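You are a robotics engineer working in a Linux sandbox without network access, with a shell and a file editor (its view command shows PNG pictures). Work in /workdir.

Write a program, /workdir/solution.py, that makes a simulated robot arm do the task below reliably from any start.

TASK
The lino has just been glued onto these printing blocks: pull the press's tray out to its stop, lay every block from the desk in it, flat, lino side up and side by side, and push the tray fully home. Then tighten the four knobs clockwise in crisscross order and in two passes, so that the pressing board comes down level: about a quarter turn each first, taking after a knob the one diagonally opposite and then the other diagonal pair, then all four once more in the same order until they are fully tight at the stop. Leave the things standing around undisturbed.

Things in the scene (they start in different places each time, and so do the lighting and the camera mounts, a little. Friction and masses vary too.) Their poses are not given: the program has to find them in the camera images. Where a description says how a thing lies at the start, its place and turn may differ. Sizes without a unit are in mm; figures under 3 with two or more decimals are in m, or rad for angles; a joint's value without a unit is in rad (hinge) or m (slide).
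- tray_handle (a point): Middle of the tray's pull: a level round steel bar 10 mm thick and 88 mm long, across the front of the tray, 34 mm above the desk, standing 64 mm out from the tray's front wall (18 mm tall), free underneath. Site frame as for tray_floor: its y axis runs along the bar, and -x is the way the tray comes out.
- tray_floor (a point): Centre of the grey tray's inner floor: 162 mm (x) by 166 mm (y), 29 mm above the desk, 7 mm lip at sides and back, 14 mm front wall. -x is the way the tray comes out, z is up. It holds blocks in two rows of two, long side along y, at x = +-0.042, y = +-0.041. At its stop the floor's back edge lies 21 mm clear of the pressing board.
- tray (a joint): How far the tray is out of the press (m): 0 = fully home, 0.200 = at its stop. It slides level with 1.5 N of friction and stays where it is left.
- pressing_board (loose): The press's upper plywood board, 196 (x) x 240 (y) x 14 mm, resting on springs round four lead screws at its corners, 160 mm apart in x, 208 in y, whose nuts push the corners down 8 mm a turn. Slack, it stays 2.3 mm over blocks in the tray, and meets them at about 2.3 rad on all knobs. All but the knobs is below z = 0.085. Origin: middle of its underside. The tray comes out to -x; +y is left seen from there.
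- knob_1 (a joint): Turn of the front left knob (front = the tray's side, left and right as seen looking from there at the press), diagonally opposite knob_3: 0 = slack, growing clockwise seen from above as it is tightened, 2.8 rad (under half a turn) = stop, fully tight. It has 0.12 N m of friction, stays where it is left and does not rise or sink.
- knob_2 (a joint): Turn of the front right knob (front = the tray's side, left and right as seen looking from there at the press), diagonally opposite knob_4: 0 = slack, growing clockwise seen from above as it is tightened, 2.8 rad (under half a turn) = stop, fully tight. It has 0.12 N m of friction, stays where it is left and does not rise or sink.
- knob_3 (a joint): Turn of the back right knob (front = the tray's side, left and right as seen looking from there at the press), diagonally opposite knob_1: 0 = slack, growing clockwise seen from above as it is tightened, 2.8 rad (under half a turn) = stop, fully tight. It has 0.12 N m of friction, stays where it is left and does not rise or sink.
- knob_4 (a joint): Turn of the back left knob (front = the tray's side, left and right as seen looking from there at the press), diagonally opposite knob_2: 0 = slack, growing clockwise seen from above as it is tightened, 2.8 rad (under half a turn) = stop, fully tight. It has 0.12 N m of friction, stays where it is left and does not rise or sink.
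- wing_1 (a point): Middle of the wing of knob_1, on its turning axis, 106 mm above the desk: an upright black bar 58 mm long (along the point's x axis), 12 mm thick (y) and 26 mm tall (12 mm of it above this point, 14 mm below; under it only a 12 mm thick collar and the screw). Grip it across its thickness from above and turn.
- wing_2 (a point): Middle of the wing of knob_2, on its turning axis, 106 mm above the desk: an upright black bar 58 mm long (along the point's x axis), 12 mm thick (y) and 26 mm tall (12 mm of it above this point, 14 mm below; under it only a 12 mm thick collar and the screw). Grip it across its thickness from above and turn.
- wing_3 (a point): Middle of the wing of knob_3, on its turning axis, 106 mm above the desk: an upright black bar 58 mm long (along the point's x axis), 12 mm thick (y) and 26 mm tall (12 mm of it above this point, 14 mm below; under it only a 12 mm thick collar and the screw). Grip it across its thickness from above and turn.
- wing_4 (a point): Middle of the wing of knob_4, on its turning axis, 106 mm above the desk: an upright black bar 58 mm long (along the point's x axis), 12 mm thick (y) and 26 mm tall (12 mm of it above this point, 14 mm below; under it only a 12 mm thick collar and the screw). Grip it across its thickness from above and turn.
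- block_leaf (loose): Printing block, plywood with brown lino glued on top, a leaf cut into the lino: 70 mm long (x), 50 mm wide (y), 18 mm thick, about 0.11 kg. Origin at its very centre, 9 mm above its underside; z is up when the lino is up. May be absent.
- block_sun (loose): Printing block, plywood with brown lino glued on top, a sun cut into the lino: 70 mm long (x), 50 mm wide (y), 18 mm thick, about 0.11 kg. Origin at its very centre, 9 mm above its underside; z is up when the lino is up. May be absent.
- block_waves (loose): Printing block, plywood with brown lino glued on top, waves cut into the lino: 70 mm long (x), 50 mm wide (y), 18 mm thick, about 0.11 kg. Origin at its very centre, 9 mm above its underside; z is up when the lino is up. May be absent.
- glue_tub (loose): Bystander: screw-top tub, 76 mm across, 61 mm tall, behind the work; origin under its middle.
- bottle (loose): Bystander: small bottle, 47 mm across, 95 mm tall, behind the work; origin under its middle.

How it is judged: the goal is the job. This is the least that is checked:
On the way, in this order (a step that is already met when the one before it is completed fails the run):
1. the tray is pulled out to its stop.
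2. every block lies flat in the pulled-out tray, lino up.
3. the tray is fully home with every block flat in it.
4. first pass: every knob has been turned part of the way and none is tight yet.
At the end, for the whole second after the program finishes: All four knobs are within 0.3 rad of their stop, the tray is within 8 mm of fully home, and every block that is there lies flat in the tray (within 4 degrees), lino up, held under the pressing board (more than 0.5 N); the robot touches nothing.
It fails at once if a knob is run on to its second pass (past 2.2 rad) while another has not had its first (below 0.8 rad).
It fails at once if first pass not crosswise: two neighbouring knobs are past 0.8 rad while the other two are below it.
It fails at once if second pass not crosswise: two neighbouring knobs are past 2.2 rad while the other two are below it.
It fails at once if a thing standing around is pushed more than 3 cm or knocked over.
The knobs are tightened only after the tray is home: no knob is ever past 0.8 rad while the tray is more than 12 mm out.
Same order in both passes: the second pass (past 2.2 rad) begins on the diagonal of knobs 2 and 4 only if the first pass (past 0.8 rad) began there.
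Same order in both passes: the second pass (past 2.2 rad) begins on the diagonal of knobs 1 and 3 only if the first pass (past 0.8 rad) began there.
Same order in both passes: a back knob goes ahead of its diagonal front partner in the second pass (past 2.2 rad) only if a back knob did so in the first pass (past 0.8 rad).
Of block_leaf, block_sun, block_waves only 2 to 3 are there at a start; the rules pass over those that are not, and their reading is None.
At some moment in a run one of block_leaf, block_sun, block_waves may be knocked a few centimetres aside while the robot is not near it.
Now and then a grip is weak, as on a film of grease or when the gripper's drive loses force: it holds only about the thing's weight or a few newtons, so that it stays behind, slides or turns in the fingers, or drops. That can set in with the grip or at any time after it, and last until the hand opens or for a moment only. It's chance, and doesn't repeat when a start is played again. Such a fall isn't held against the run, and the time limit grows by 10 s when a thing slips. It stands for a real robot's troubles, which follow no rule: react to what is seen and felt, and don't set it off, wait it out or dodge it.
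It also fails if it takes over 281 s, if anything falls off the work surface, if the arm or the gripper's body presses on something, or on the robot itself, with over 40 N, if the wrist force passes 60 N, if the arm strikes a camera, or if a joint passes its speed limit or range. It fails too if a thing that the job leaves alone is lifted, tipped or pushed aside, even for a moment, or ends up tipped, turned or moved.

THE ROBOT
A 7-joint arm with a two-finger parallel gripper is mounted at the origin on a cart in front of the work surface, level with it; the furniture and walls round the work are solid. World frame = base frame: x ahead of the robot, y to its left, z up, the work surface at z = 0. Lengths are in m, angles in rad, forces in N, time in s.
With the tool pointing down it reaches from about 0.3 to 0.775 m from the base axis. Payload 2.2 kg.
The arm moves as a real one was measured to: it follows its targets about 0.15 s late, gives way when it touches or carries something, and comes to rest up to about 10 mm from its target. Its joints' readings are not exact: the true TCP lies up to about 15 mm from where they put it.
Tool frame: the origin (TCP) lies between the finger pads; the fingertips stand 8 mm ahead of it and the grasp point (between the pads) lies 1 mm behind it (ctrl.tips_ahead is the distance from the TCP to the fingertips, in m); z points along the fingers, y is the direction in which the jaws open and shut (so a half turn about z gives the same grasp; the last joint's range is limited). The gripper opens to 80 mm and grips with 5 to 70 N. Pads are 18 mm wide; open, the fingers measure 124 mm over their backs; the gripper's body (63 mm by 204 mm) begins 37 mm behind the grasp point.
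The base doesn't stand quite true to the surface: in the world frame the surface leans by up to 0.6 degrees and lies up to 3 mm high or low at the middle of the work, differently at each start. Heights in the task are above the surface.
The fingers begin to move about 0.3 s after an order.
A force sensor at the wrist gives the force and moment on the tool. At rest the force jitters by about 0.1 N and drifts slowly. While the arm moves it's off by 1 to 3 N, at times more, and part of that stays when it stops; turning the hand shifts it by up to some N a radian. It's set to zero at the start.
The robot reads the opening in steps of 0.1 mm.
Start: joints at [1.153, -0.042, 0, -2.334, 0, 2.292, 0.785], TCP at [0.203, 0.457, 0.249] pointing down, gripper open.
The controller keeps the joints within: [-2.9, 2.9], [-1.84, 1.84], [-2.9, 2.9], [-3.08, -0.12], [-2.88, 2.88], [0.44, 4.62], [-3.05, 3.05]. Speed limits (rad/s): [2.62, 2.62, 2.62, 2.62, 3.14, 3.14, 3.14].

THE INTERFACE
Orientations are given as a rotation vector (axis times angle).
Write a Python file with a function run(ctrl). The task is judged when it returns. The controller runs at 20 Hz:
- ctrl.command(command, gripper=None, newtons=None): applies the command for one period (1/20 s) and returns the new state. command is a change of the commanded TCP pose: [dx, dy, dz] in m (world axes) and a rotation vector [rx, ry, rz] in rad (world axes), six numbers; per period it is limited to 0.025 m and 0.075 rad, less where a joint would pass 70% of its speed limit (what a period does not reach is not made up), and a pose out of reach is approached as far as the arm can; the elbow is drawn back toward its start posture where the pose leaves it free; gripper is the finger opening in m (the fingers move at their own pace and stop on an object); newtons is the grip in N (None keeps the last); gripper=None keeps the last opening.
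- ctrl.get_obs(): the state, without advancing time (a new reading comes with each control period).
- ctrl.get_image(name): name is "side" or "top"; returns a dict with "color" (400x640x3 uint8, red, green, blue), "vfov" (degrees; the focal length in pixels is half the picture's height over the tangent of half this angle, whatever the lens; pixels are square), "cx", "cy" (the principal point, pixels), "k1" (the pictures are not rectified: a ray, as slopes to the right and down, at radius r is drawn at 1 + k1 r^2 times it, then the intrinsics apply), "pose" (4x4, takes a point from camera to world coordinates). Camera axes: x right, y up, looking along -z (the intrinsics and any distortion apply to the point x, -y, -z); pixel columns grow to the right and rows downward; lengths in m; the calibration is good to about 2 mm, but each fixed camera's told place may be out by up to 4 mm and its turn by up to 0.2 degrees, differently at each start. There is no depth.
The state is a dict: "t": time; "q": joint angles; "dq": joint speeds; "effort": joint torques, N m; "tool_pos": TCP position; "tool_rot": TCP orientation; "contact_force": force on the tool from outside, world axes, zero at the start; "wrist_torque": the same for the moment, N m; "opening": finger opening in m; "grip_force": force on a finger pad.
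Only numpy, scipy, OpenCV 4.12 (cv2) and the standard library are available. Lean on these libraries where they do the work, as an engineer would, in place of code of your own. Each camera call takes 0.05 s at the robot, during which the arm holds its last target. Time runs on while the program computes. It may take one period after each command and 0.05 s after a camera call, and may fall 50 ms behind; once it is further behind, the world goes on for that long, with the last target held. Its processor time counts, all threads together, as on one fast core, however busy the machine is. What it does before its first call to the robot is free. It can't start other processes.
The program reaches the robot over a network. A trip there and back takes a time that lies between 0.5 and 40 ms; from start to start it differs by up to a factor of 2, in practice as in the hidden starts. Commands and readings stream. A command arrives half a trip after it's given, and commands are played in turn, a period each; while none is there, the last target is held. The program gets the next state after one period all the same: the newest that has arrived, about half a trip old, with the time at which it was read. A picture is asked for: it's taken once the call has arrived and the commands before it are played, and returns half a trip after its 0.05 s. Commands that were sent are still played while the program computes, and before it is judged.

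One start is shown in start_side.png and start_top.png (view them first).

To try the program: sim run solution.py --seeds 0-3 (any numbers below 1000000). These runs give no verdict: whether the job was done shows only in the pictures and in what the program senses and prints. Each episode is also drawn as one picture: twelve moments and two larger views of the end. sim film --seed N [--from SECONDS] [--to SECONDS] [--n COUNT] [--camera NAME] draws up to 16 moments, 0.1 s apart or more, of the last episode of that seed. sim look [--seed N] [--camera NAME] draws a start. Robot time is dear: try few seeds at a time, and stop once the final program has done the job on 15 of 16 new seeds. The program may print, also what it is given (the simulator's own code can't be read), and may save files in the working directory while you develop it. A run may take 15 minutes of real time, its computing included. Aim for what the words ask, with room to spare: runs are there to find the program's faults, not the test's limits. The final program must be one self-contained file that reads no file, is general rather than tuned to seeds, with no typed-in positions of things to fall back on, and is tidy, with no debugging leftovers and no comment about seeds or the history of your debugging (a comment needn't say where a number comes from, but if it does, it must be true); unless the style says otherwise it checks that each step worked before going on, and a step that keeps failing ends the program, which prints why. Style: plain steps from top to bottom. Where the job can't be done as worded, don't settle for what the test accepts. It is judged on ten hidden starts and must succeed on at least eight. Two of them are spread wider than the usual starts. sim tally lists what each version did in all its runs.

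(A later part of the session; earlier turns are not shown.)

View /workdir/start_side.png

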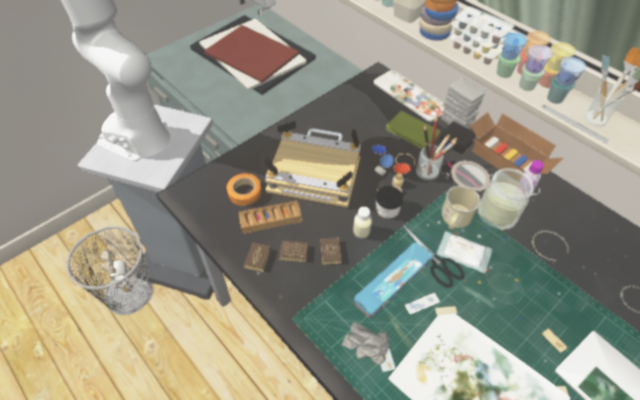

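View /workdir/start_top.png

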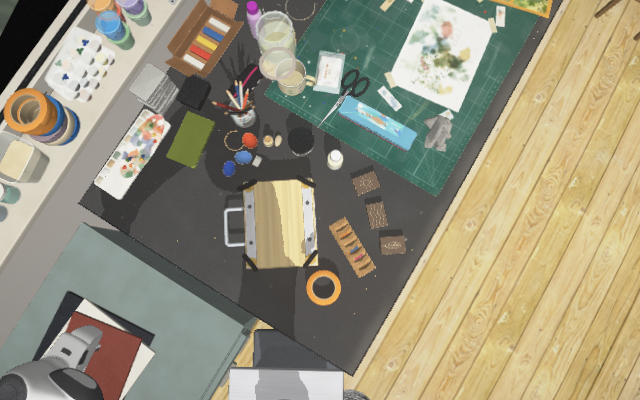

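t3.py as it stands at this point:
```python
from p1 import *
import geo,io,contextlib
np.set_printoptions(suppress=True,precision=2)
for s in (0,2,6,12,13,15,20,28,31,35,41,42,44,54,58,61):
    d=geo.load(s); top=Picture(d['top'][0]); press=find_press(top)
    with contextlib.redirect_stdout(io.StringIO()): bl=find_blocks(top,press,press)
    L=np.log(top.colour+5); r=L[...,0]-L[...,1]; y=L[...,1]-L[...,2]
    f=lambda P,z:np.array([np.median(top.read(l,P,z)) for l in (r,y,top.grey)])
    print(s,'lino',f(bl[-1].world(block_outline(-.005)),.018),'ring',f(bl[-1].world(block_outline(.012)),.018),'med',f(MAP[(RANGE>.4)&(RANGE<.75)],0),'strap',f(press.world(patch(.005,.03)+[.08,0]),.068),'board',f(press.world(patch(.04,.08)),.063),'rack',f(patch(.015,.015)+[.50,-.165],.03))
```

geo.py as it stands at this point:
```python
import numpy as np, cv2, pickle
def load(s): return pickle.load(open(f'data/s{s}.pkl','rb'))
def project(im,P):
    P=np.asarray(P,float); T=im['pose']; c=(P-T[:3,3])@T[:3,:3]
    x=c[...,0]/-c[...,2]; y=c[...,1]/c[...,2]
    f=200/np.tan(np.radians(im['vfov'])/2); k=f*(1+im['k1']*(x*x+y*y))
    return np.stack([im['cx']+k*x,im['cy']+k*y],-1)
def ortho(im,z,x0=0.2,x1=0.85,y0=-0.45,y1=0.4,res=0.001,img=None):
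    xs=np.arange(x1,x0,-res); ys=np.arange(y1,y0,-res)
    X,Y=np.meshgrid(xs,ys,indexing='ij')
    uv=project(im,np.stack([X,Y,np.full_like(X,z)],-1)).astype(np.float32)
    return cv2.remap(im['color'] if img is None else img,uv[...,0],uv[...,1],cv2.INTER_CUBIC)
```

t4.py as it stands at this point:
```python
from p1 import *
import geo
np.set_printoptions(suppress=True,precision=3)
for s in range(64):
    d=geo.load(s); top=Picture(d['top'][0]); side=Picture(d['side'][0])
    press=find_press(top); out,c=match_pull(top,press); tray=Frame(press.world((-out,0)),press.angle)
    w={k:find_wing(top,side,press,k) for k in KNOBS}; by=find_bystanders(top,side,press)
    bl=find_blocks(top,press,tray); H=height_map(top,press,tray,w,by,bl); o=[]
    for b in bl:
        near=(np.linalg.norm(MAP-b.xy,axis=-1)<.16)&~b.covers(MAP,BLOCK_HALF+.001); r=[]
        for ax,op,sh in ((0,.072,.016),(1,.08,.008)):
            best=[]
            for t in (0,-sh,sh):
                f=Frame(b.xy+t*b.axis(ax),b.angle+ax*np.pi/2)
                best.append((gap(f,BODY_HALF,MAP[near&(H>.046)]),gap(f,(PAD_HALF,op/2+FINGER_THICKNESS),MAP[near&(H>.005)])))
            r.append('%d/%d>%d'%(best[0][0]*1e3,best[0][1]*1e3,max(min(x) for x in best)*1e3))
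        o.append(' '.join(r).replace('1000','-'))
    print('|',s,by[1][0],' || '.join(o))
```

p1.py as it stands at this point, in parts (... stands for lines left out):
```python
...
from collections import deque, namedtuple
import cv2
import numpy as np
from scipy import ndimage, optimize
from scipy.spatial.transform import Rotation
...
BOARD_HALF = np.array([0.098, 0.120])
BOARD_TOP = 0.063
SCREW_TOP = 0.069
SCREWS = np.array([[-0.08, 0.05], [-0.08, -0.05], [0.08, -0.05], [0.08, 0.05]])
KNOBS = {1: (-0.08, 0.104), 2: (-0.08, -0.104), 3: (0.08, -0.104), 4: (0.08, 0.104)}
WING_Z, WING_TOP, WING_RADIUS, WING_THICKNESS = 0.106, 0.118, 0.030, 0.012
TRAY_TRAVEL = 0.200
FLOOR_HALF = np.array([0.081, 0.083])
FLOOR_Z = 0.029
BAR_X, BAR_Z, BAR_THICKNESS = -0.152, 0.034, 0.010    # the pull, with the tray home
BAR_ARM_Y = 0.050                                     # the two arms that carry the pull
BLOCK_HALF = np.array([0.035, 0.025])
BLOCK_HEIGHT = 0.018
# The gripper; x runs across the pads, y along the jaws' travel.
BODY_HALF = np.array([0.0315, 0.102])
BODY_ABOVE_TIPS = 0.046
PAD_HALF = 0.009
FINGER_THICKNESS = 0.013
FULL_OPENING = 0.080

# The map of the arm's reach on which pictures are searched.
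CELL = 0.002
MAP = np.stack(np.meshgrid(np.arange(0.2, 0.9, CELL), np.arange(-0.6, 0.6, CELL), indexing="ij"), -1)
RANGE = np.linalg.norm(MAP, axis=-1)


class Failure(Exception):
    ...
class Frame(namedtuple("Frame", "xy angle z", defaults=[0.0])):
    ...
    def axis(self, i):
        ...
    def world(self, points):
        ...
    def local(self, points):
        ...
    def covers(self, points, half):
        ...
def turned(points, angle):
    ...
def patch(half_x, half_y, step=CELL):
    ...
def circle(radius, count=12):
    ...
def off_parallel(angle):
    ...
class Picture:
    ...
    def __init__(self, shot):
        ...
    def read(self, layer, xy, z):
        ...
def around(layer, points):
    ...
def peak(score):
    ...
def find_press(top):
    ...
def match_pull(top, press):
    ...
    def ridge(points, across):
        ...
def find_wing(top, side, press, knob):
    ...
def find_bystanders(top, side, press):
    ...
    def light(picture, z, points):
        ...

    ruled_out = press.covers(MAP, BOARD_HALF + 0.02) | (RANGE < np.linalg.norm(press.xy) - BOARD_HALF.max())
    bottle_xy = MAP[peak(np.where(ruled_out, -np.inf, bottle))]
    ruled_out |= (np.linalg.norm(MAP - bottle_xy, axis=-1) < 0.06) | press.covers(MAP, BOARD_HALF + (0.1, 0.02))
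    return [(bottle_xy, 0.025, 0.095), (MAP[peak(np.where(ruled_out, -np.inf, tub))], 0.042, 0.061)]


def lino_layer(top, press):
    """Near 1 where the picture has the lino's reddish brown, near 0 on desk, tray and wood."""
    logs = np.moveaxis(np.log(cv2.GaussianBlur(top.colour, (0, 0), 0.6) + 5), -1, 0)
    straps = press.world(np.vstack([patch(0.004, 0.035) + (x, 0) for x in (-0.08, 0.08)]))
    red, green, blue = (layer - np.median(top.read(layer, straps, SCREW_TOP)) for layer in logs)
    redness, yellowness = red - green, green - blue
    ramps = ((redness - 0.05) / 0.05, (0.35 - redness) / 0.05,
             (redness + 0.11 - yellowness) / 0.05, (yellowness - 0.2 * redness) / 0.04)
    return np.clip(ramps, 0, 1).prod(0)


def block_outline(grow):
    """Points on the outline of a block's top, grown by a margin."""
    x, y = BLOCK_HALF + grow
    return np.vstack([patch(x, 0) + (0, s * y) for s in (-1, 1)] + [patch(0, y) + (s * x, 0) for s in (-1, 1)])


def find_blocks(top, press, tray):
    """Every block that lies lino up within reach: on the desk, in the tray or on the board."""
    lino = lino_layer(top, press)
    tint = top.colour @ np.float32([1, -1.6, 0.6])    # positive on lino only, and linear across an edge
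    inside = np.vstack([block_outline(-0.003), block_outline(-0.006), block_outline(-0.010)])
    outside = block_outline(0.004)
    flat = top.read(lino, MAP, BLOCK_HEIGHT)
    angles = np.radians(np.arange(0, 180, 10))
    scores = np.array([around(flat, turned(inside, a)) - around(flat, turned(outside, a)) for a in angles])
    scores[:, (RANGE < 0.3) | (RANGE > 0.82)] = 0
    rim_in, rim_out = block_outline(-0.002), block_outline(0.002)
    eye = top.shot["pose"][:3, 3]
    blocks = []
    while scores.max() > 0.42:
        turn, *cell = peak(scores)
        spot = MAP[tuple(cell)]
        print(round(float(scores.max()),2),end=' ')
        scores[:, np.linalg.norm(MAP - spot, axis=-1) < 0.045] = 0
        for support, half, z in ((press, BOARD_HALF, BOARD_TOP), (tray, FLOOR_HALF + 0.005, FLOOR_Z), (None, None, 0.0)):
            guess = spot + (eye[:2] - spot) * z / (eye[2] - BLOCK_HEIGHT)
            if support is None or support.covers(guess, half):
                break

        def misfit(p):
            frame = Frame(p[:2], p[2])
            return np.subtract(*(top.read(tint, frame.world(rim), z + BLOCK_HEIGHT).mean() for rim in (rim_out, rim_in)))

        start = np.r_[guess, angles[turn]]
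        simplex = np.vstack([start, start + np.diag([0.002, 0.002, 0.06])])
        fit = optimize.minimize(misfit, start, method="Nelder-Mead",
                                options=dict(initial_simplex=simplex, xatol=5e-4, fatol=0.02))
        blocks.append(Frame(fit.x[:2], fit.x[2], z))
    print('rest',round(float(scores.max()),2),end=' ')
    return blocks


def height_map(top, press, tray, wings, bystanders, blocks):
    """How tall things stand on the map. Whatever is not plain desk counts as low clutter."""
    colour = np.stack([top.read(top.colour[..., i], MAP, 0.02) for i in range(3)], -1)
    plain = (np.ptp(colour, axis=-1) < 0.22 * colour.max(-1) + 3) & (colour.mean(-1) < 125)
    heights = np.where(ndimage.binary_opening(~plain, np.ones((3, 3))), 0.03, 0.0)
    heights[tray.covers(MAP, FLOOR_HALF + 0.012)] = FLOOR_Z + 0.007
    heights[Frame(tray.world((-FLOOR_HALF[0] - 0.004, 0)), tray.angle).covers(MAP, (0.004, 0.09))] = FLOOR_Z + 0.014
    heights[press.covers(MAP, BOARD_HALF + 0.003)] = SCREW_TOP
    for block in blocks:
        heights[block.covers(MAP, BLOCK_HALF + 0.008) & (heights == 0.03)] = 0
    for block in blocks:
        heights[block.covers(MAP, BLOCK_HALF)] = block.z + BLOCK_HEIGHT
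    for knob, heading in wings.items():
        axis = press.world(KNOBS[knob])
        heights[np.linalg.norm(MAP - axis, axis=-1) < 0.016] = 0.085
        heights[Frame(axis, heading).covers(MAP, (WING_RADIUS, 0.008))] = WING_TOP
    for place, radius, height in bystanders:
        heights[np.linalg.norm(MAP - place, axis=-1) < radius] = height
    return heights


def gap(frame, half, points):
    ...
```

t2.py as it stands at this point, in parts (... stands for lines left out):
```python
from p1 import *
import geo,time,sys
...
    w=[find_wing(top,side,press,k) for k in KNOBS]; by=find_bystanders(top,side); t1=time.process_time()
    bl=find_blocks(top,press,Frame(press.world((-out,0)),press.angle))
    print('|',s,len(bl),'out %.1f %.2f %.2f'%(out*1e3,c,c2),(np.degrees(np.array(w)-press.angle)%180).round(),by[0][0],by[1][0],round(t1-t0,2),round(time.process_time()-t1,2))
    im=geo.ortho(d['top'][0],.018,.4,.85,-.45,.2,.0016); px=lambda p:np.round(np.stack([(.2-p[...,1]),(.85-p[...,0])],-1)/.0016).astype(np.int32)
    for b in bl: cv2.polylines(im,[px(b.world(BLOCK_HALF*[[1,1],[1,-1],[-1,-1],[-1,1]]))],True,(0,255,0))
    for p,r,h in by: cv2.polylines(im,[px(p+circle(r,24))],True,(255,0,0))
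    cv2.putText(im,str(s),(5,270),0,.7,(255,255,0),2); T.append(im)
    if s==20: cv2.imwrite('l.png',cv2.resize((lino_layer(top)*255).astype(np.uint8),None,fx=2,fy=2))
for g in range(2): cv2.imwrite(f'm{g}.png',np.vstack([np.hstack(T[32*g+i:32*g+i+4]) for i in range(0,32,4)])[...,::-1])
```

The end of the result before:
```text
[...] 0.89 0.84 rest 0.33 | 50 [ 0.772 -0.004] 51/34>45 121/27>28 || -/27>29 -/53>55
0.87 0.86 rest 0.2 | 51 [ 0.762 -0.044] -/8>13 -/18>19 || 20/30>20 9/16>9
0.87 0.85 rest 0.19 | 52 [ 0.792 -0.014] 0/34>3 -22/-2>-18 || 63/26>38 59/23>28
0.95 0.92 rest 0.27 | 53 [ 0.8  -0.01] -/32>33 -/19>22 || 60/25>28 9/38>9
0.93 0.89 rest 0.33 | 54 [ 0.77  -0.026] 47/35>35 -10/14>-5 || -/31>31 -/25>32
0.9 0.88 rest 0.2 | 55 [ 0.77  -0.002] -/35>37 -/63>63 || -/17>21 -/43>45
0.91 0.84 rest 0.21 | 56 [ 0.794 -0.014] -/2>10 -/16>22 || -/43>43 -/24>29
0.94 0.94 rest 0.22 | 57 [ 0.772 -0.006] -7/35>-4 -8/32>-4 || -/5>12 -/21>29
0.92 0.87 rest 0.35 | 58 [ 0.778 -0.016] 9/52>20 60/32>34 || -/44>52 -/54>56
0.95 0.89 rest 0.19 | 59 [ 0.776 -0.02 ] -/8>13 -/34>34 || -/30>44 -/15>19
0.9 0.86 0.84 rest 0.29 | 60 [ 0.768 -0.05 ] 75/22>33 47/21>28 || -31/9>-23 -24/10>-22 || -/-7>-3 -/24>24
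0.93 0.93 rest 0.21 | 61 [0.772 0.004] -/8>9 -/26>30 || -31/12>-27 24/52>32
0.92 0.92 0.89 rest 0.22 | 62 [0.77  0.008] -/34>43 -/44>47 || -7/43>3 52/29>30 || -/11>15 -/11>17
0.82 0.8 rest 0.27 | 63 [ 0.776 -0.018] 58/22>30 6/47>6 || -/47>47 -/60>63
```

```bash
cd /workdir; sed -i 's/for s in (0,2.*/for s in (17,8,43,5,34,48,40,49,36,35):/' t3.py; python3 t3.py; cat > t5.py <<'E'
from p1 import *
import geo
T=[]
for s in (17,8,43,40,49,35):
    d=geo.load(s); top=Picture(d['top'][0]); press=find_press(top)
    T.append(np.hstack([geo.ortho(d['top'][0],.018,.3,.85,-.5,.55,.002),cv2.cvtColor(geo.ortho(d['top'][0],.018,.3,.85,-.5,.55,.002,(lino_layer(top,press)*255).astype(np.uint8)),cv2.COLOR_GRAY2RGB)]))
cv2.imwrite('a.png',np.vstack(T)[...,::-1])
E
python3 t5.py
```

View /workdir/a.png

```text
17 lino [  0.17   0.19 109.63] ring [ 0.06  0.09 73.16] med [ 0.06  0.08 90.75] strap [ -0.01   0.02 230.33] board [  0.14   0.31 184.1 ] rack [  0.26   0.4  121.96]
8 lino [  0.16   0.18 148.16] ring [ 0.05  0.05 85.81] med [  0.04   0.06 109.77] strap [ -0.01  -0.01 241.  ] board [  0.02   0.26 217.36] rack [  0.21   0.37 139.39]
43 lino [  0.16   0.17 144.72] ring [ 0.05  0.06 83.47] med [  0.04   0.06 108.5 ] strap [ -0.    -0.   241.93] board [  0.09   0.29 207.6 ] rack [  0.23   0.41 139.02]
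5 lino [  0.15   0.16 144.12] ring [ 0.04  0.03 82.27] med [  0.04   0.04 106.87] strap [ -0.01  -0.01 237.05] board [  0.04   0.27 210.42] rack [  0.22   0.38 133.21]
34 lino [  0.14   0.17 141.34] ring [ 0.05  0.08 85.54] med [  0.05   0.07 108.85] strap [ -0.     0.   237.96] board [  0.05   0.25 211.87] rack [  0.24   0.38 134.52]
48 lino [  0.17   0.19 122.03] ring [ 0.05  0.06 77.98] med [  0.05   0.08 110.58] strap [ -0.     0.01 240.94] board [  0.05   0.27 214.37] rack [  0.27   0.41 128.02]
40 lino [  0.13   0.15 124.33] ring [ 0.02  0.04 82.89] med [  0.03   0.04 101.9 ] strap [  0.   0. 242.] board [  0.08   0.25 209.53] rack [  0.22   0.37 135.16]
49 lino [  0.12   0.13 110.46] ring [ 0.02  0.02 71.35] med [ 0.02  0.03 92.56] strap [ -0.     0.   227.24] board [  0.12   0.24 191.94] rack [  0.21   0.35 116.72]
36 lino [  0.16   0.18 125.5 ] ring [ 0.04  0.07 84.44] med [  0.04   0.06 106.76] strap [ -0.     0.   236.63] board [  0.09   0.29 202.41] rack [  0.22   0.38 134.92]
35 lino [  0.15   0.17 111.6 ] ring [ 0.02  0.06 81.69] med [  0.04   0.06 101.85] strap [ -0.01  -0.   238.44] board [  0.1    0.27 200.21] rack [  0.22   0.37 135.41]
```

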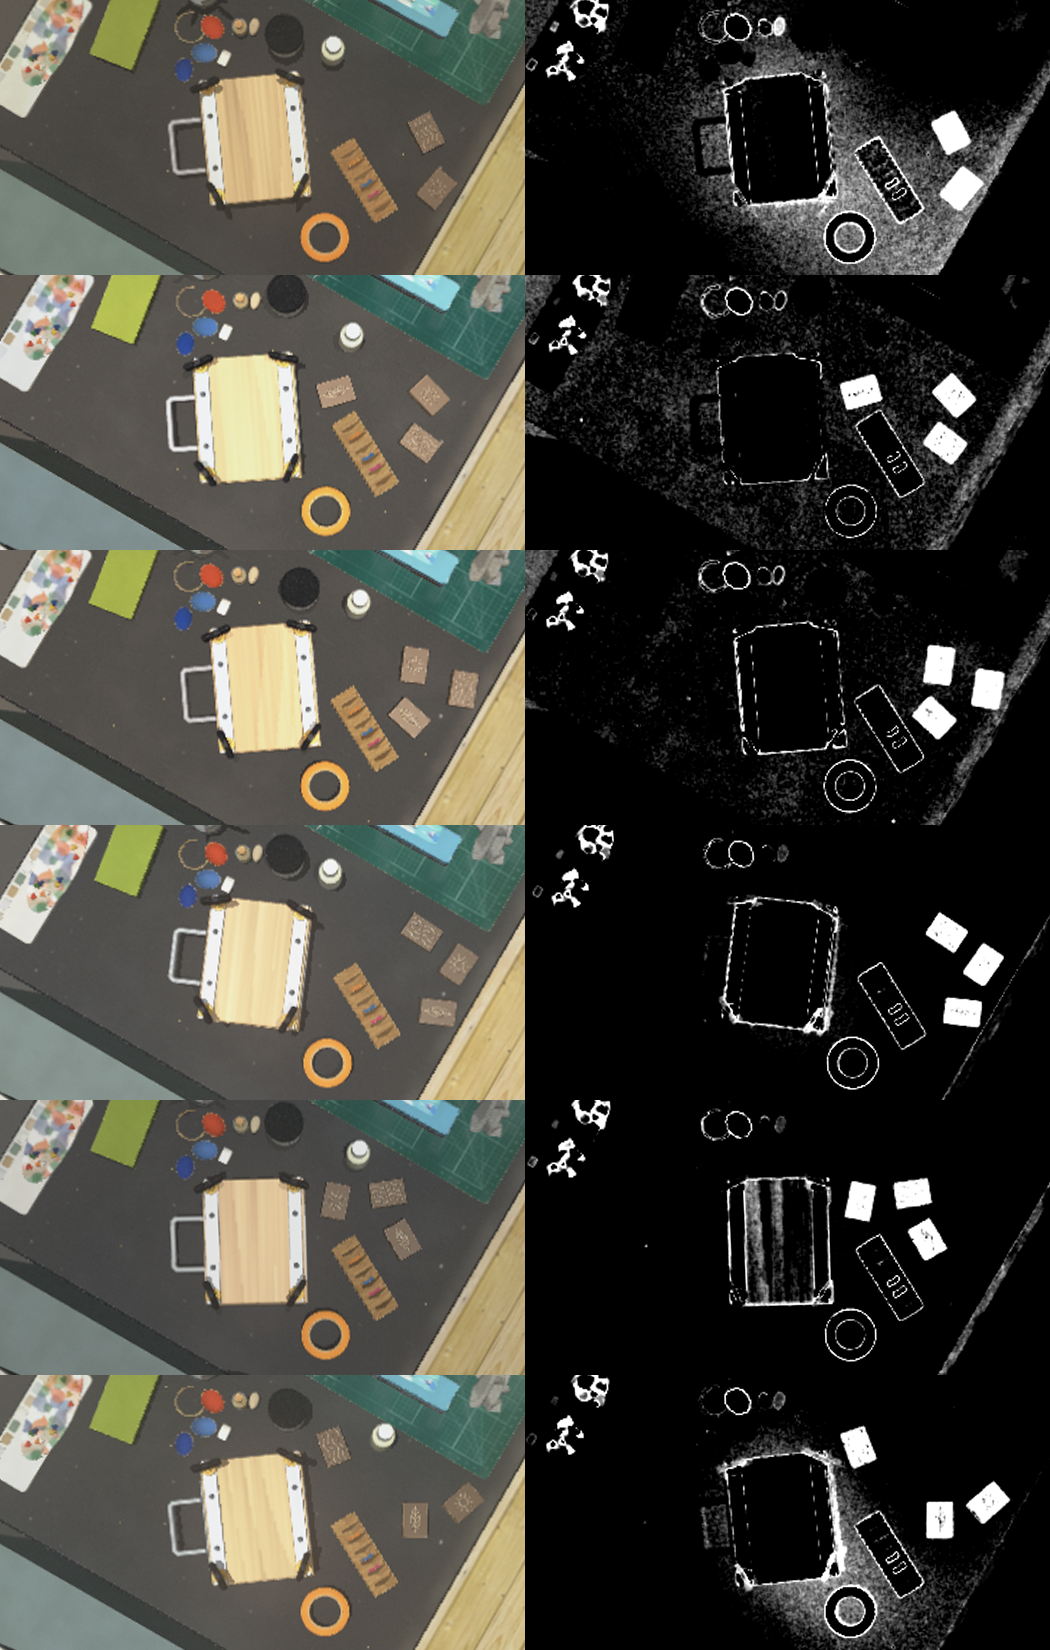

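```bash
cd /workdir; python3 - <<'E'
s=open('p1.py').read()
a=s.index('def lino_layer'); b=s.index('def block_outline')
s=s[:a]+'''def plain_desk(top):
    """Where the map shows the bare dark grey desk, and the desk's colour."""
    colour = np.stack([top.read(top.colour[..., i], MAP, 0.02) for i in range(3)], -1)
    plain = (np.ptp(colour, axis=-1) < 0.22 * colour.max(-1) + 3) & (colour.mean(-1) < 125)
    return plain, np.median(colour[plain & (RANGE > 0.5) & (RANGE < 0.75)], axis=0)


def lino_layer(top):
    """Near 1 where the picture has the lino's reddish brown, near 0 on desk, tray and wood."""
    balanced = (cv2.GaussianBlur(top.colour, (0, 0), 0.6) + 5) / (plain_desk(top)[1] + 5)
    red, green, blue = np.moveaxis(np.log(balanced), -1, 0)
    redness, yellowness = red - green, green - blue
    ramps = ((redness - 0.04) / 0.045, (0.30 - redness) / 0.05, (200 - top.grey) / 15,
             (redness + 0.10 - yellowness) / 0.05, (yellowness - 0.1 * redness) / 0.04)
    return np.clip(ramps, 0, 1).prod(0)


'''+s[b:]
s=s.replace("lino_layer(top, press)","lino_layer(top)").replace('> 0.42:','> 0.5:')
a=s.index('    colour = np.stack',s.index('def height_map')); b=s.index('    heights = np.where')
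s=s[:a]+s[b:].replace('~plain,','~plain_desk(top)[0],')
open('p1.py','w').write(s)
E
python3 t4.py | cut -d'|' -f1 | tr '\n' ';'
python3 - <<'E'
s=open('/workdir/p1.py').read()
s='\n'.join(l for l in s.split('\n') if not l.strip().startswith('print('))
s=s[:s.index('def height_map')]
s=s.replace('''# The map of the arm''','''# How the job is done; heights are those of the fingertips.
SAFE_Z = 0.145          # over everything on the desk
CARRY_Z = 0.110         # a carried block clears the board and the bottle
CLUTTER_HEIGHT = 0.030  # taken for whatever is seen on the desk and not recognised
QUARTER_TURN = 1.48
STOP_TORQUE = 0.55
KNOB_ORDER = (1, 3, 2, 4)
SLOTS = {2: [(-0.034, 0.0), (0.037, 0.0)],
         3: [(-0.034, 0.043), (-0.034, -0.043), (0.037, 0.0)]}

RATE = 20
LAG = 4                 # periods by which the arm's readings trail its targets
UP = np.array([0.0, 0.0, 1.0])

# The map of the arm''')
s+='''class Scene:
    """What the cameras last showed."""

    def __init__(self, ctrl):
        self.ctrl = ctrl
        self.press = find_press(Picture(ctrl.get_image("top")))
        self.update()
        self.bystanders = find_bystanders(self.top, self.side, self.press)

    def update(self):
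        self.top, self.side = (Picture(self.ctrl.get_image(name)) for name in ("top", "side"))
        self.tray_out, contrast = match_pull(self.top, self.press)
        if contrast < 0.4:
            raise Failure("the tray's pull is not to be seen")
        self.tray = Frame(self.press.world((-self.tray_out, 0)), self.press.angle, FLOOR_Z)
        self.wings = {knob: find_wing(self.top, self.side, self.press, knob) for knob in KNOBS}

    def blocks(self):
        return find_blocks(self.top, self.press, self.tray)

    def heights(self, blocks, without):
        """How tall things stand on the map, leaving one of the blocks out."""
        clutter = ~plain_desk(self.top)[0]
        for block in blocks:
            clutter &= ~block.covers(MAP, BLOCK_HALF + 0.006)
        heights = CLUTTER_HEIGHT * ndimage.binary_opening(clutter, np.ones((3, 3)))
        front_wall = self.tray._replace(xy=self.tray.world((-FLOOR_HALF[0] - 0.004, 0)))
        boxes = [(self.tray, FLOOR_HALF + 0.006, FLOOR_Z + 0.007), (self.tray, FLOOR_HALF, FLOOR_Z),
                 (front_wall, (0.004, 0.09), FLOOR_Z + 0.014), (self.press, BOARD_HALF + 0.003, SCREW_TOP)]
        boxes += [(block, BLOCK_HALF, block.z + BLOCK_HEIGHT) for block in blocks if block is not without]
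        for knob, heading in self.wings.items():
            wing = Frame(self.press.world(KNOBS[knob]), heading)
            boxes += [(wing, (0.014, 0.014), 0.085), (wing, (WING_RADIUS, 0.008), WING_TOP)]
        for frame, half, height in boxes:
            heights[frame.covers(MAP, half)] = height
        for place, radius, height in self.bystanders:
            heights[np.linalg.norm(MAP - place, axis=-1) < radius] = height
        return heights


# ---------------------------------------------------------------- planning

Grip = namedtuple("Grip", "block shift opening rise spare")


def gap(frame, half, points):
    """The distance from a rectangle to the nearest of the points; negative if one is inside."""
    beyond = np.abs(frame.local(points)) - half
    return np.min(np.linalg.norm(np.maximum(beyond, 0), axis=1) + np.minimum(beyond.max(1), 0), initial=1.0)


def obstacles(heights, above, near):
    """The outlines of what stands higher than a level, near a place."""
    solid = heights > above
    outline = MAP[solid & ~ndimage.binary_erosion(solid)]
    return outline[np.linalg.norm(outline - near, axis=1) < 0.28]


def grip_rise(block):
    """How far over a block's underside the fingertips stop: in the tray they stay above the lip."""
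    return 0.008 if block.z > 0 else 0.005


def grip_obstacles(block, heights):
    """What is in the way of the fingers, and of the gripper's body, at a block's level."""
    tips = block.z + grip_rise(block)
    return obstacles(heights, tips, block.xy), obstacles(heights, tips + BODY_ABOVE_TIPS - 0.006, block.xy)


def plan_grip(block, low, tall):
    """The best grip across a block's width. Its spare room is positive if it is safe."""
    grips = []
    for shift in (0, -0.007, 0.007, -0.014, 0.014):
        hand = Frame(block.world((shift, 0)), block.angle)
        body = gap(hand, BODY_HALF, tall) - 0.009
        for opening in (FULL_OPENING, 0.072, 0.064):
            fingers = gap(hand, (PAD_HALF, opening / 2 + FINGER_THICKNESS), low) - 0.004
            grips.append(Grip(block, shift, opening, grip_rise(block), min(body, fingers)))
    return max(grips, key=lambda g: min(g.spare, 0.004) + 0.1 * g.opening - 0.15 * abs(g.shift) + (g.spare > 0))


def plan_drag(block, heights):
    """The shortest straight slide to where a block can be gripped: (hand on its top, slide), or None."""
    low, tall = grip_obstacles(block, heights)
    in_way = obstacles(heights, block.z + 0.0065, block.xy)
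    over = obstacles(heights, block.z + BLOCK_HEIGHT + BODY_ABOVE_TIPS - 0.008, block.xy)
    margin = min(0.007, gap(block, BLOCK_HALF, in_way) - 0.001)
    hands = [Frame(block.world(spot), yaw) for spot in patch(0.016, 0.008, 0.008)
             for yaw in np.radians(np.arange(0, 180, 15))]
    hands = [hand for hand in hands if gap(hand, BODY_HALF, over) > 0.004]
    directions = list(circle(1.0, 24))
    for distance in np.arange(0.01, 0.15, 0.01):
        directions = [d for d in directions if np.linalg.norm(block.xy + distance * d) < 0.76
                      and gap(block._replace(xy=block.xy + distance * d), BLOCK_HALF, in_way) > margin]
        plans = []
        for slide in (distance * d for d in directions):
            moved = block._replace(xy=block.xy + slide)
            if min(gap(moved, BODY_HALF, tall) - 0.016, gap(moved, (PAD_HALF, 0.036 + FINGER_THICKNESS), low) - 0.008) < 0:
                continue
            for hand in hands:
                room = min(gap(hand._replace(xy=hand.xy + share * slide), BODY_HALF, over) for share in (0, 0.33, 0.67, 1))
                if room > 0.004:
                    plans.append((min(room, 0.018) - 0.4 * np.linalg.norm(hand.xy - block.xy), hand, slide))
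        if plans:
            return max(plans, key=lambda plan: plan[0])[1:]
    return None


def lies_flat(block, blocks, tray):
    """Whether a block is wholly on the tray's floor, neither on the lip nor on another block."""
    outline = block.world(block_outline(-0.0012))
    return (block.z == FLOOR_Z and tray.covers(outline, FLOOR_HALF).all()
            and not any(other.covers(outline, BLOCK_HALF - 0.001).any() for other in blocks if other is not block))


def in_slot(block, slot, tray):
    """Whether a block lies well enough in a slot to leave room for the others."""
    off = np.abs(tray.local(block.xy) - slot)
    return (off[0] < 0.007 and off[1] < (0.009 if slot[1] else 0.04)
            and abs(off_parallel(block.angle - tray.angle - np.pi / 2)) < 0.12)


# ---------------------------------------------------------------- moving

def orientation(pose):
    return Rotation.from_rotvec([pose[3], pose[4], 0]) * Rotation.from_euler("xz", [np.pi, pose[5]])


def bearing(xy):
    return np.arctan2(xy[1], xy[0])


class Arm:
    """Moves of the hand, in the coordinates of the arm's own readings."""

    def __init__(self, ctrl):
        self.ctrl = ctrl
        self.state = ctrl.get_obs()
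        self.sent = self.state["tool_pos"], Rotation.from_rotvec(self.state["tool_rot"])
        self.goal = np.r_[self.sent[0], 0, 0, bearing(self.sent[1].apply([1, 0, 0]))]
        self.parking = self.goal.copy()
        self.trim = np.zeros(6)    # added to the goal against the joints' friction
        self.trail = deque([self.goal.copy()], LAG + 1)
        self.jaws, self.newtons = FULL_OPENING, 20

    @property
    def pose(self):
        turn = Rotation.from_rotvec(self.state["tool_rot"]) * orientation(self.goal).inv()
        return np.r_[self.state["tool_pos"], self.goal[3:] + turn.as_rotvec()]

    @property
    def force(self):
        return self.state["contact_force"]

    @property
    def opening(self):
        return self.state["opening"]

    def tick(self):
        """Send the goal for one period."""
        aim, (position, rotation) = self.goal + self.trim, self.sent
        step, turn = aim[:3] - position, (orientation(aim) * rotation.inv()).as_rotvec()
        step /= max(1, np.linalg.norm(step) / 0.024)
        turn /= max(1, np.linalg.norm(turn) / 0.072)
        self.state = self.ctrl.command(np.r_[step, turn], self.jaws, self.newtons)
        self.sent = position + step, Rotation.from_rotvec(turn) * rotation
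        self.trail.append(self.goal.copy())

    def wait(self, seconds):
        for _ in range(round(seconds * RATE)):
            self.tick()

    def correct(self, skip=np.zeros(3)):
        """Trim out the tracking error, except along one direction."""
        error = self.trail[0] - self.pose
        error[:3] -= skip * (error[:3] @ skip)
        self.trim = np.clip(self.trim + 0.16 * error, *np.outer((-1, 1), [0.02] * 3 + [0.06] * 3))

    def give(self, rest, skip=np.zeros(3)):
        """Yield to the force on the hand, except along one direction."""
        force = self.force - rest
        self.goal[:3] += 0.00018 * np.clip(force - skip * (force @ skip), -8, 8)

    def arrived(self, tolerance):
        error = self.goal - self.pose
        return np.linalg.norm(error[:3]) < tolerance and np.linalg.norm(error[3:]) < 8 * tolerance

    def settle(self, tolerance=0.002):
        self.wait(0.25)
        for _ in range(RATE):
            if self.arrived(tolerance):
                break
            self.correct()
            self.tick()

    def move(self, pose, speed=0.28, holding=None):
        """A smooth move through free space. False if a thing of the held width was lost on it."""
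        start, trim = self.goal.copy(), self.trim.copy()
        change = pose - start
        swing = max(np.linalg.norm(change[3:]), abs(change[5] - bearing(pose) + bearing(start)))
        seconds = max(np.linalg.norm(change[:3]) / speed, swing / 0.92)
        for share in np.linspace(0, 1, int(np.hypot(seconds, 0.4) * RATE) + 2)[1:]:
            share = share * share * (3 - 2 * share)
            self.goal, self.trim = start + share * change, (1 - share) * trim
            self.tick()
        return holding is None or self.holds(holding)

    def holds(self, width):
        return abs(self.opening - width) < 0.004

    def rise(self, z, speed=0.13):
        """Straight up to a height."""
        if z > self.goal[2] + 0.002:
            self.move(np.r_[self.goal[:2], z, self.goal[3:]], speed)

    def park(self):
        """Up and out of the cameras' way."""
        self.rise(SAFE_Z + 0.02)
        self.move(np.r_[self.parking[:5], self.yaw_for(self.parking, self.goal[5])])
        self.wait(0.15)

    def yaw_for(self, xy, heading, sweep=0.0):
        """Of the yaws that give the same grip, the nearest one that the last joint allows over a sweep."""
        middle = bearing(xy) + np.pi / 4
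        yaws = heading + np.pi * np.arange(-4, 5)
        yaws = yaws[(np.abs(yaws - middle) < 2.6) & (np.abs(yaws + sweep - middle) < 2.6)]
        return yaws[np.abs(yaws - self.goal[5]).argmin()]

    def feel(self, position, speed, limit=6.0, hooked=False):
        """Go slowly and straight to a position; True if a force against the move stopped it.

        A hand that is hooked to a guided thing yields sideways and does not hold its line.
        """
        way = position - self.goal[:3]
        distance = np.linalg.norm(way)
        way /= distance
        rest, gone = self.force, 0.0
        steps = int(np.ceil(distance / speed * RATE))
        for count in range(steps + (LAG + 2 if hooked else 16)):
            if count < steps:
                self.goal[:3] += way * distance / steps
            elif count > steps + LAG and self.arrived(0.001):
                break
            if hooked:
                self.give(rest, way)
            else:
                self.correct(way if count < steps + LAG else np.zeros(3))
            self.tick()
            if (rest - self.force) @ way > limit:
                if not hooked:
                    self.goal[:3] -= way * ((self.goal - self.pose)[:3] @ way)
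                self.wait(0.15)
                return True
        return False

    def set_jaws(self, opening, newtons=None):
        """Work the fingers and wait until they have stopped."""
        self.jaws, self.newtons = opening, newtons or self.newtons
        history = deque([self.opening], 4)
        for count in range(2 * RATE):
            self.tick()
            history.append(self.opening)
            if abs(self.opening - opening) < 0.001 or (count > 10 and np.ptp(history) < 0.0003):
                break

    def centre_on_grip(self, rest, seconds):
        """Let a fixed thing between the shut fingers draw the hand into line."""
        for _ in range(round(seconds * RATE)):
            self.give(rest)
            self.tick()


class Touch:
    """Takes places seen by the camera to the arm's readings, by what the fingers have touched."""

    def __init__(self, tips_ahead):
        self.tips_ahead = tips_ahead
        self.levels = []    # (place, the reading when the fingertips are on the desk there)
        self.shift, self.shift_bearing = np.zeros(2), 0.0

    def point(self, xy, tips_z):
        # The joints' errors turn with the arm and the camera's do not, so the shift turns part of the way.
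        shift = turned(self.shift, 0.6 * (bearing(xy) - self.shift_bearing))
        if not self.levels:
            return np.r_[xy + shift, tips_z + self.tips_ahead]
        weights = [1 / (np.linalg.norm(place - xy) + 0.005) ** 2 for place, _ in self.levels]
        return np.r_[xy + shift, tips_z + np.average([level for _, level in self.levels], weights=weights)]

    def knows_level(self, xy):
        return any(np.linalg.norm(place - xy) < 0.25 for place, _ in self.levels)


# ---------------------------------------------------------------- the steps

def approach(arm, touch, xy, heading, tips_z, opening, sweep=0.0, tilt=(0.0, 0.0), via=SAFE_Z):
    """Travel over everything to a place, and come down to a height there."""
    arm.rise(touch.point(xy, via)[2])
    arm.jaws = opening
    turn = np.r_[tilt, arm.yaw_for(xy, heading, sweep)]
    arm.move(np.r_[touch.point(xy, max(tips_z, via)), turn])
    if tips_z < via:
        arm.move(np.r_[touch.point(xy, tips_z), turn], 0.13)
    arm.settle()
    arm.set_jaws(opening)


def touch_down(arm, touch, xy, z, above):
    """Lower the shut fingers on to a surface of known height, and note the level there."""
    arm.feel(touch.point(xy, z + above), 0.05)
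    if not arm.feel(touch.point(xy, z - above), 0.02, limit=4.0):
        return False
    touch.levels.append((xy, arm.pose[2] - z))
    return True


def touch_desk(arm, touch, scene):
    xy = scene.press.world((BAR_X - scene.tray_out - 0.075, 0))
    approach(arm, touch, xy, scene.press.angle + np.pi / 2, 0.05, 0.0, via=0.05)
    if not touch_down(arm, touch, xy, 0.0, 0.024):
        raise Failure("the fingers did not meet the desk in front of the press")


def slide_tray(arm, touch, scene, to):
    """Take the pull and slide the tray until it stops. Gives the hand's place there, or None."""
    press = scene.press
    bar = press.world((BAR_X - scene.tray_out, 0))
    # The hand leans back about the round bar, which lifts its body clear of the board.
    approach(arm, touch, bar, press.angle + np.pi / 2, BAR_Z + 0.03, 0.05, tilt=-0.25 * press.axis(1))
    stop = None
    if not arm.feel(touch.point(bar, BAR_Z - touch.tips_ahead), 0.04):
        arm.set_jaws(0.0, 25)
        if arm.holds(BAR_THICKNESS):
            way = np.r_[press.axis(0), 0] * np.sign(scene.tray_out - to)
            quick = abs(scene.tray_out - to) - 0.015
            blocked = quick > 0.01 and arm.feel(arm.goal[:3] + quick * way, 0.08, limit=10.0, hooked=True)
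            if blocked or arm.feel(arm.goal[:3] + 0.06 * way, 0.025, limit=6.0, hooked=True):
                stop = arm.pose[:2] if arm.holds(BAR_THICKNESS) else None
        arm.set_jaws(0.04)
    arm.goal[:3], arm.trim[:3] = arm.pose[:3], 0
    arm.rise(arm.goal[2] + 0.04)
    return stop


def measure_shift(arm, touch, press, stop):
    """Find how the arm's readings differ from the camera's view: along the tray by its stop,
    across it by gripping an arm of the pull."""
    place = press.world((BAR_X - TRAY_TRAVEL + 0.03, BAR_ARM_Y))
    along = press.local(stop)[0] - (BAR_X - TRAY_TRAVEL)
    if abs(along) > 0.025:
        return False
    touch.shift, touch.shift_bearing = along * press.axis(0), bearing(place)
    approach(arm, touch, place, press.angle, BAR_Z + 0.03, 0.056, via=BAR_Z + 0.03)
    if arm.feel(touch.point(place, BAR_Z - touch.tips_ahead), 0.04):
        return False
    rest = arm.force
    arm.set_jaws(0.0, 25)
    arm.centre_on_grip(rest, 0.5)
    held, across = arm.holds(BAR_THICKNESS), press.local(arm.pose[:2])[1] - BAR_ARM_Y
    arm.set_jaws(0.035)
    if held:
        touch.shift = turned((along, across), press.angle)
    return held


def look(arm, scene):
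    arm.park()
    scene.update()


def open_tray(arm, touch, scene):
    for _ in range(3):
        stop = slide_tray(arm, touch, scene, TRAY_TRAVEL)
        measured = stop is not None and measure_shift(arm, touch, scene.press, stop)
        look(arm, scene)
        if measured and scene.tray_out > TRAY_TRAVEL - 0.005:
            return
    raise Failure("the tray does not come out to its stop")


def drag_block(arm, touch, block, hand, slide):
    """Slide a block by pressing the shut fingers on its top."""
    top = block.z + BLOCK_HEIGHT
    approach(arm, touch, hand.xy, hand.angle, 0.085 + block.z, 0.0)
    rest = arm.force
    if not touch_down(arm, touch, hand.xy, top, 0.014):
        return
    steps = int(np.linalg.norm(slide) / 0.035 * RATE) + 1
    for count in range(-6, steps + 8):
        if 0 <= count < steps:
            arm.goal[:2] += slide / steps
        arm.goal[2] += 0.00008 * np.clip((arm.force - rest)[2] - 8.0, -8, 8)
        arm.correct(UP)
        arm.tick()
        if np.linalg.norm((arm.force - rest)[:2]) > 18:
            break
    arm.goal[:2], arm.trim[:2] = arm.pose[:2], 0


def pick_block(arm, touch, grip):
    """Grip a block across its width and lift it. False if it is not in the hand then."""
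    block = grip.block
    xy = block.world((grip.shift, 0))
    if touch.knows_level(xy):
        approach(arm, touch, xy, block.angle, block.z + 0.08, grip.opening)
    else:
        approach(arm, touch, xy, block.angle, block.z + 0.08, 0.0)
        if not touch_down(arm, touch, xy, block.z + BLOCK_HEIGHT, 0.014):
            return False
        arm.jaws = grip.opening
        arm.rise(arm.goal[2] + 0.012)
        arm.set_jaws(grip.opening)
    if arm.feel(touch.point(xy, block.z + BLOCK_HEIGHT + 0.008), 0.06) or arm.feel(touch.point(xy, block.z + grip.rise), 0.03):
        return False
    arm.set_jaws(0.0, 45)
    if arm.holds(2 * BLOCK_HALF[1]):
        arm.move(arm.goal + np.r_[0.03 * UP, 0, 0, 0], 0.06)
        arm.rise(touch.point(xy, CARRY_Z)[2])
        if arm.holds(2 * BLOCK_HALF[1]):
            return True
    arm.set_jaws(grip.opening)
    return False


def place_block(arm, touch, scene, grip, slot, neighbours):
    """Carry the held block between the knobs to the tray, and lay it in a slot."""
    press, tray, width = scene.press, scene.tray, 2 * BLOCK_HALF[1]

    # A slot beside the lip is entered in the middle of the row's free part.
    side, entry = np.sign(slot[1]), np.array(slot)
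    if side:
        taken = [side * tray.local(other.world(block_outline(0)))[:, 1] for other in neighbours
                 if abs(tray.local(other.xy)[0] - slot[0]) < width]
        entry[1] = side * (FLOOR_HALF[1] + max([ys.max() for ys in taken], default=-0.025)) / 2

    picked_yaw, yaw = arm.goal[5], arm.yaw_for(tray.xy, tray.angle + np.pi / 2)
    shift = grip.shift * np.cos(picked_yaw - grip.block.angle)
    xy = tray.world(entry) + turned((shift, 0), yaw)
    route = [press.world((x, 0)) for x in (0.16, -0.16) if press.local(grip.block.xy)[0] > max(x, -0.16)][:1] + [xy]
    for number, place in enumerate(route, 1):
        turn = picked_yaw + (yaw - picked_yaw) * number / len(route)
        if not arm.move(np.r_[touch.point(place, CARRY_Z), 0, 0, turn], 0.2, holding=width):
            return
    down = FLOOR_Z + grip.rise
    if not arm.move(np.r_[touch.point(xy, down + 0.035), 0, 0, yaw], 0.1, holding=width):
        return
    arm.settle()
    touched = arm.feel(touch.point(xy, down + 0.0035), 0.03, limit=4.0)
    if side and not touched:
        outward = np.r_[side * tray.axis(1), 0]
        if arm.feel(arm.goal[:3] + (0.066 - abs(entry[1])) * outward, 0.02, limit=3.0):
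            arm.feel(arm.goal[:3] - 0.005 * outward, 0.02)
    if not touched:
        arm.feel(arm.goal[:3] - 0.012 * UP, 0.015, limit=3.5)
    arm.set_jaws(width + 0.008)
    arm.move(arm.goal + np.r_[0.025 * UP, 0, 0, 0], 0.04)


def load_tray(arm, touch, scene, count):
    """Look, move one block, and look again, until all lie flat in the tray."""
    for _ in range(12):
        if scene.tray_out < TRAY_TRAVEL - 0.005:
            open_tray(arm, touch, scene)
        blocks, tray = scene.blocks(), scene.tray
        flat = [block for block in blocks if lies_flat(block, blocks, tray)]
        if len(flat) >= count:
            return
        free = [slot for slot in SLOTS[count] if not any(in_slot(block, slot, tray) for block in flat)]
        laid = [block for block in flat if any(in_slot(block, slot, tray) for slot in SLOTS[count])]
        strays = [block for block in blocks if not any(block is other for other in laid)]
        if not strays:
            raise Failure(f"only {len(blocks)} of {count} blocks are to be seen lino up")

        # What lies amiss in the tray goes first, then the block with the most room round it.
        strays = [block for block in strays if block.z == FLOOR_Z] or strays
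        maps = [scene.heights(blocks, block) for block in strays]
        grips = [plan_grip(block, *grip_obstacles(block, heights)) for block, heights in zip(strays, maps)]
        grip, drag = max(grips, key=lambda g: g.spare), None
        if grip.spare < 0 and grip.block.z == 0:
            plans = ((block, plan_drag(block, heights)) for block, heights in zip(strays, maps))
            drag = next(((block, *plan) for block, plan in plans if plan), None)
        if drag:
            drag_block(arm, touch, *drag)
        elif grip.spare < -0.008:
            raise Failure("there is no room to grip a block or to slide it clear")
        elif pick_block(arm, touch, grip):
            if grip.block.z == FLOOR_Z:
                free.sort(key=lambda slot: np.linalg.norm(tray.world(slot) - grip.block.xy))
            others = [block for block in blocks if block.z == FLOOR_Z and block is not grip.block]
            place_block(arm, touch, scene, grip, free[0], others)
        look(arm, scene)
    raise Failure("the blocks do not all come to lie flat in the tray")


def close_tray(arm, touch, scene):
    """Push the tray home. False if something holds it up."""
    for _ in range(3):
        stop = slide_tray(arm, touch, scene, 0.0)
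        look(arm, scene)
        if scene.tray_out < 0.004:
            return True
        if stop is not None:
            break
    return False


def twist(arm, end_yaw, speed, rest, rest_torque):
    """Turn a gripped wing clockwise towards a yaw. Gives "turned", "tight" or "slipped"."""
    for _ in range(int((arm.goal[5] - end_yaw) / speed * RATE) + 3 * LAG):
        arm.goal[5] = max(arm.goal[5] - speed / RATE, end_yaw)
        arm.give(rest)
        arm.tick()
        if arm.state["wrist_torque"][2] - rest_torque > STOP_TORQUE:
            return "tight"
        if abs(arm.opening - WING_THICKNESS) > 0.002:
            return "slipped"
        if arm.pose[5] < end_yaw + 0.15 * speed:
            break
    return "turned"


def turn_knob(arm, touch, scene, knob, slack_heading, to_stop):
    """Turn a knob a quarter turn from slack, or on to its stop."""
    xy = scene.press.world(KNOBS[knob])
    for _ in range(4):
        done = (slack_heading - scene.wings[knob] + 0.2) % np.pi - 0.2
        if not to_stop and done > QUARTER_TURN - 0.25:
            return
        left = (3.0 if to_stop else QUARTER_TURN) - done
        approach(arm, touch, xy, scene.wings[knob], WING_TOP + 0.018, 0.04, sweep=-left, via=WING_TOP + 0.018)
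        outcome = "missed"
        if not arm.feel(touch.point(xy, WING_Z - 0.009), 0.05):
            rest, rest_torque, slack_yaw = arm.force, arm.state["wrist_torque"][2], arm.goal[5] + done
            arm.set_jaws(0.0, 60)
            arm.centre_on_grip(rest, 0.2)
            if abs(arm.opening - WING_THICKNESS) < 0.002:
                outcome = twist(arm, slack_yaw - (max(done, 2.2) if to_stop else QUARTER_TURN), 0.9, rest, rest_torque)
                if to_stop and outcome == "turned":
                    outcome = twist(arm, slack_yaw - 3.0, 0.35, rest, rest_torque)
            if outcome != "turned":
                arm.goal[5], arm.trim[5] = arm.pose[5], 0
            arm.centre_on_grip(rest, 0.3)
            done = slack_yaw - arm.pose[5]
            arm.set_jaws(0.034)
            arm.goal[:3], arm.trim[:3] = arm.pose[:3], 0
        arm.rise(touch.point(xy, WING_TOP + 0.018)[2], 0.09)
        if outcome == "tight" and done < 2.1:
            raise Failure(f"knob {knob} jams after {done:.2f} rad")
        if outcome == ("tight" if to_stop else "turned"):
            scene.wings[knob] = slack_heading - done
            return
        look(arm, scene)
    raise Failure(f"knob {knob} does not turn as it should ({outcome})")


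def do_job(ctrl):
    scene, arm, touch = Scene(ctrl), Arm(ctrl), Touch(ctrl.tips_ahead)
    count = len(scene.blocks())
    if count not in SLOTS:
        raise Failure(f"{count} blocks are seen on the desk, where there should be 2 or 3")

    touch_desk(arm, touch, scene)
    for _ in range(2):
        open_tray(arm, touch, scene)
        load_tray(arm, touch, scene, count)
        if close_tray(arm, touch, scene):
            break
    else:
        raise Failure("the tray does not go fully home")

    slack = dict(scene.wings)
    for to_stop in (False, True):
        for knob in KNOB_ORDER:
            turn_knob(arm, touch, scene, knob, slack[knob], to_stop)
    arm.park()
    print(f"Done: {count} blocks are in the press and all four knobs are at their stops.")


def run(ctrl):
    try:
        do_job(ctrl)
    except Failure as why:
        print(f"Stopped: {why}.")
'''
open('/workdir/solution.py','w').write(s)
E
cd /workdir; cat > t6.py <<'E'
from solution import *
import geo,time
np.set_printoptions(suppress=True,precision=3)
class C:
    def get_image(s,n): return d[n][0]
for s in range(64):
    d=geo.load(s); sc=Scene(C()); bl=sc.blocks(); o=[]
    while bl:
        t=time.process_time()
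        M=[sc.heights(sc.blocks() if 0 else bl+[x._replace(z=-1) for x in o_b],b) for b in bl] if (o_b:=[x[0] for x in o]) or 1 else 0
        G=[plan_grip(b,*grip_obstacles(b,h)) for b,h in zip(bl,M)]; i=int(np.argmax([g.spare for g in G])); g=G[i]
        if g.spare<0:
            p=plan_drag(bl[i],M[i]); o.append((bl[i],'DRAG %s %.0f t=%.1f'%(p and p[1],g.spare*1e3,time.process_time()-t)))
        else: o.append((bl[i],'%d/%d'%(g.shift*1e3,g.opening*1e3)))
        bl.pop(i)
    print(s,[x[1] for x in o])
E
python3 t6.py
```

```text
0.94 0.94 0.87 rest 0.22 ;0.93 0.93 0.9 rest 0.2 ;0.92 0.91 0.88 rest 0.22 ;0.96 0.95 0.95 rest 0.21 ;0.95 0.9 rest 0.21 ;0.96 0.93 0.88 rest 0.21 ;0.95 0.94 rest 0.22 ;0.96 0.96 0.9 rest 0.21 ;0.94 0.93 0.92 rest 0.21 ;0.93 0.92 0.89 rest 0.21 ;0.95 0.94 0.93 rest 0.27 ;0.96 0.93 0.89 rest 0.21 ;0.96 0.94 0.92 rest 0.21 ;0.96 0.95 0.94 rest 0.25 ;0.94 0.94 0.88 rest 0.27 ;0.93 0.92 rest 0.22 ;0.95 0.94 0.94 rest 0.22 ;0.96 0.95 rest 0.2 ;0.95 0.92 0.83 rest 0.24 ;0.97 0.96 rest 0.2 ;0.87 0.85 0.82 rest 0.23 ;0.96 0.95 0.92 rest 0.21 ;0.97 0.94 rest 0.21 ;0.95 0.92 rest 0.23 ;0.95 0.94 0.93 rest 0.21 ;0.92 0.89 rest 0.28 ;0.98 0.97 rest 0.31 ;0.95 0.92 0.91 rest 0.22 ;0.95 0.92 0.92 rest 0.2 ;0.92 0.9 rest 0.21 ;0.93 0.92 0.9 rest 0.21 ;0.95 0.92 0.88 rest 0.22 ;0.93 0.92 rest 0.21 ;0.92 0.88 rest 0.2 ;0.97 0.95 0.93 rest 0.29 ;0.97 0.96 0.94 rest 0.3 ;0.98 0.95 0.94 rest 0.24 ;0.9 0.89 rest 0.21 ;0.96 0.94 0.93 rest 0.21 ;0.92 0.91 rest 0.22 ;0.94 0.93 0.91 rest 0.35 ;0.95 0.93 rest 0.34 ;0.94 0.93 0.87 rest 0.2 ;0.94 0.92 0.88 rest 0.2 ;0.96 0.96 rest 0.22 ;0.89 0.87 rest 0.2 ;0.96 0.93 rest 0.23 ;0.95 0.94 0.88 rest 0.2 ;0.94 0.92 0.87 rest 0.21 ;0.97 0.97 0.96 rest 0.3 ;0.94 0.9 rest 0.22 ;0.95 0.93 rest 0.23 ;0.9 0.87 rest 0.2 ;0.97 0.94 rest 0.22 ;0.93 0.87 rest 0.24 ;0.91 0.89 rest 0.2 ;0.93 0.87 rest 0.21 ;0.92 0.9 rest 0.22 ;0.98 0.96 rest 0.21 ;0.95 0.9 rest 0.19 ;0.94 0.94 0.92 rest 0.21 ;0.96 0.92 rest 0.2 ;0.93 0.93 0.9 rest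 0.21 ;0.95 0.93 rest 0.22 ;0 ['0/80', '0/80', '0/80']
1 ['0/80', '0/80', 'DRAG [-0.  -0.1] -6 t=0.2']
2 ['0/80', '0/64', 'DRAG [-0.028 -0.028] -11 t=0.2']
3 ['0/80', '0/64', 'DRAG [-0.042 -0.042] -15 t=0.2']
4 ['0/80', '0/80']
5 ['0/80', '14/64', 'DRAG [-0.013 -0.048] -26 t=0.2']
6 ['0/80', 'DRAG [-0.071 -0.071] -40 t=0.2']
7 ['0/80', '0/80', '-7/80']
8 ['0/80', '0/80', '14/72']
9 ['0/80', '0/80', 'DRAG [-0.028 -0.028] -10 t=0.2']
10 ['0/80', '0/80', '0/80']
11 ['0/80', '0/80', 'DRAG [-0.016 -0.058] -32 t=0.2']
12 ['0/80', '0/80', '-14/80']
13 ['0/80', '0/80', '0/80']
14 ['0/80', '0/80', '0/80']
15 ['0/80', '7/64']
16 ['0/80', '0/80', '0/80']
17 ['0/80', '14/64']
18 ['0/80', 'DRAG [-0.021 -0.021] -9 t=0.4', 'DRAG [-0.087 -0.05 ] -29 t=0.2']
19 ['0/80', '0/80']
20 ['0/80', '0/80', '0/80']
21 ['0/80', '0/64', 'DRAG [-0.043  0.025] -22 t=0.3']
22 ['0/80', '0/80']
23 ['0/80', '0/80']
24 ['0/80', '0/80', '7/64']
25 ['0/80', 'DRAG [-0.014 -0.014] -4 t=0.2']
26 ['0/80', '14/80']
27 ['0/80', '0/80', 'DRAG [-0.01  -0.017] -10 t=0.2']
28 ['0/80', '0/72', '0/80']
29 ['0/80', '0/80']
30 ['0/80', '0/80', '-7/80']
31 ['0/80', '0/72', 'DRAG [-0.01  -0.017] -4 t=0.3']
32 ['0/80', '0/80']
33 ['0/80', 'DRAG [-0.064 -0.064] -24 t=0.2']
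34 ['0/80', '0/80', 'DRAG [-0.008 -0.029] -9 t=0.2']
35 ['0/80', '0/80', 'DRAG None -36 t=0.2']
36 ['0/80', '14/64', 'DRAG [-0.042 -0.042] -34 t=0.2']
37 ['0/80', '0/80']
38 ['0/80', '0/80', '0/80']
39 ['0/80', 'DRAG [-0.052 -0.03 ] -35 t=0.2']
40 ['0/80', '0/80', '0/80']
41 ['0/80', '14/80']
42 ['0/80', '0/80', '0/80']
43 ['0/80', '-7/64', '0/80']
44 ['0/80', 'DRAG [0.05 0.  ] -22 t=0.2']
45 ['0/80', '0/80']
46 ['0/80', 'DRAG [-0.008 -0.029] -13 t=0.2']
47 ['0/80', '0/80', '0/80']
48 ['0/80', '0/80', '-14/80']
49 ['0/80', 'DRAG [-0.008 -0.029] -3 t=0.4', 'DRAG None -40 t=0.2']
50 ['0/80', '0/80']
51 ['0/80', '0/72']
52 ['0/80', 'DRAG [-0.   -0.03] -6 t=0.2']
53 ['0/80', '0/80']
54 ['0/80', '0/80']
55 ['0/80', '0/80']
56 ['0/80', '7/64']
57 ['0/64', 'DRAG [-0.035 -0.035] -9 t=0.2']
58 ['0/80', '7/80']
59 ['0/80', '0/72']
60 ['0/80', 'DRAG [0.017 0.01 ] -4 t=0.4', 'DRAG None -34 t=0.2']
61 ['0/72', 'DRAG [-0.035 -0.061] -38 t=0.2']
62 ['0/80', '0/80', 'DRAG [-0.026  0.015] -8 t=0.3']
63 ['0/80', '0/80']
```

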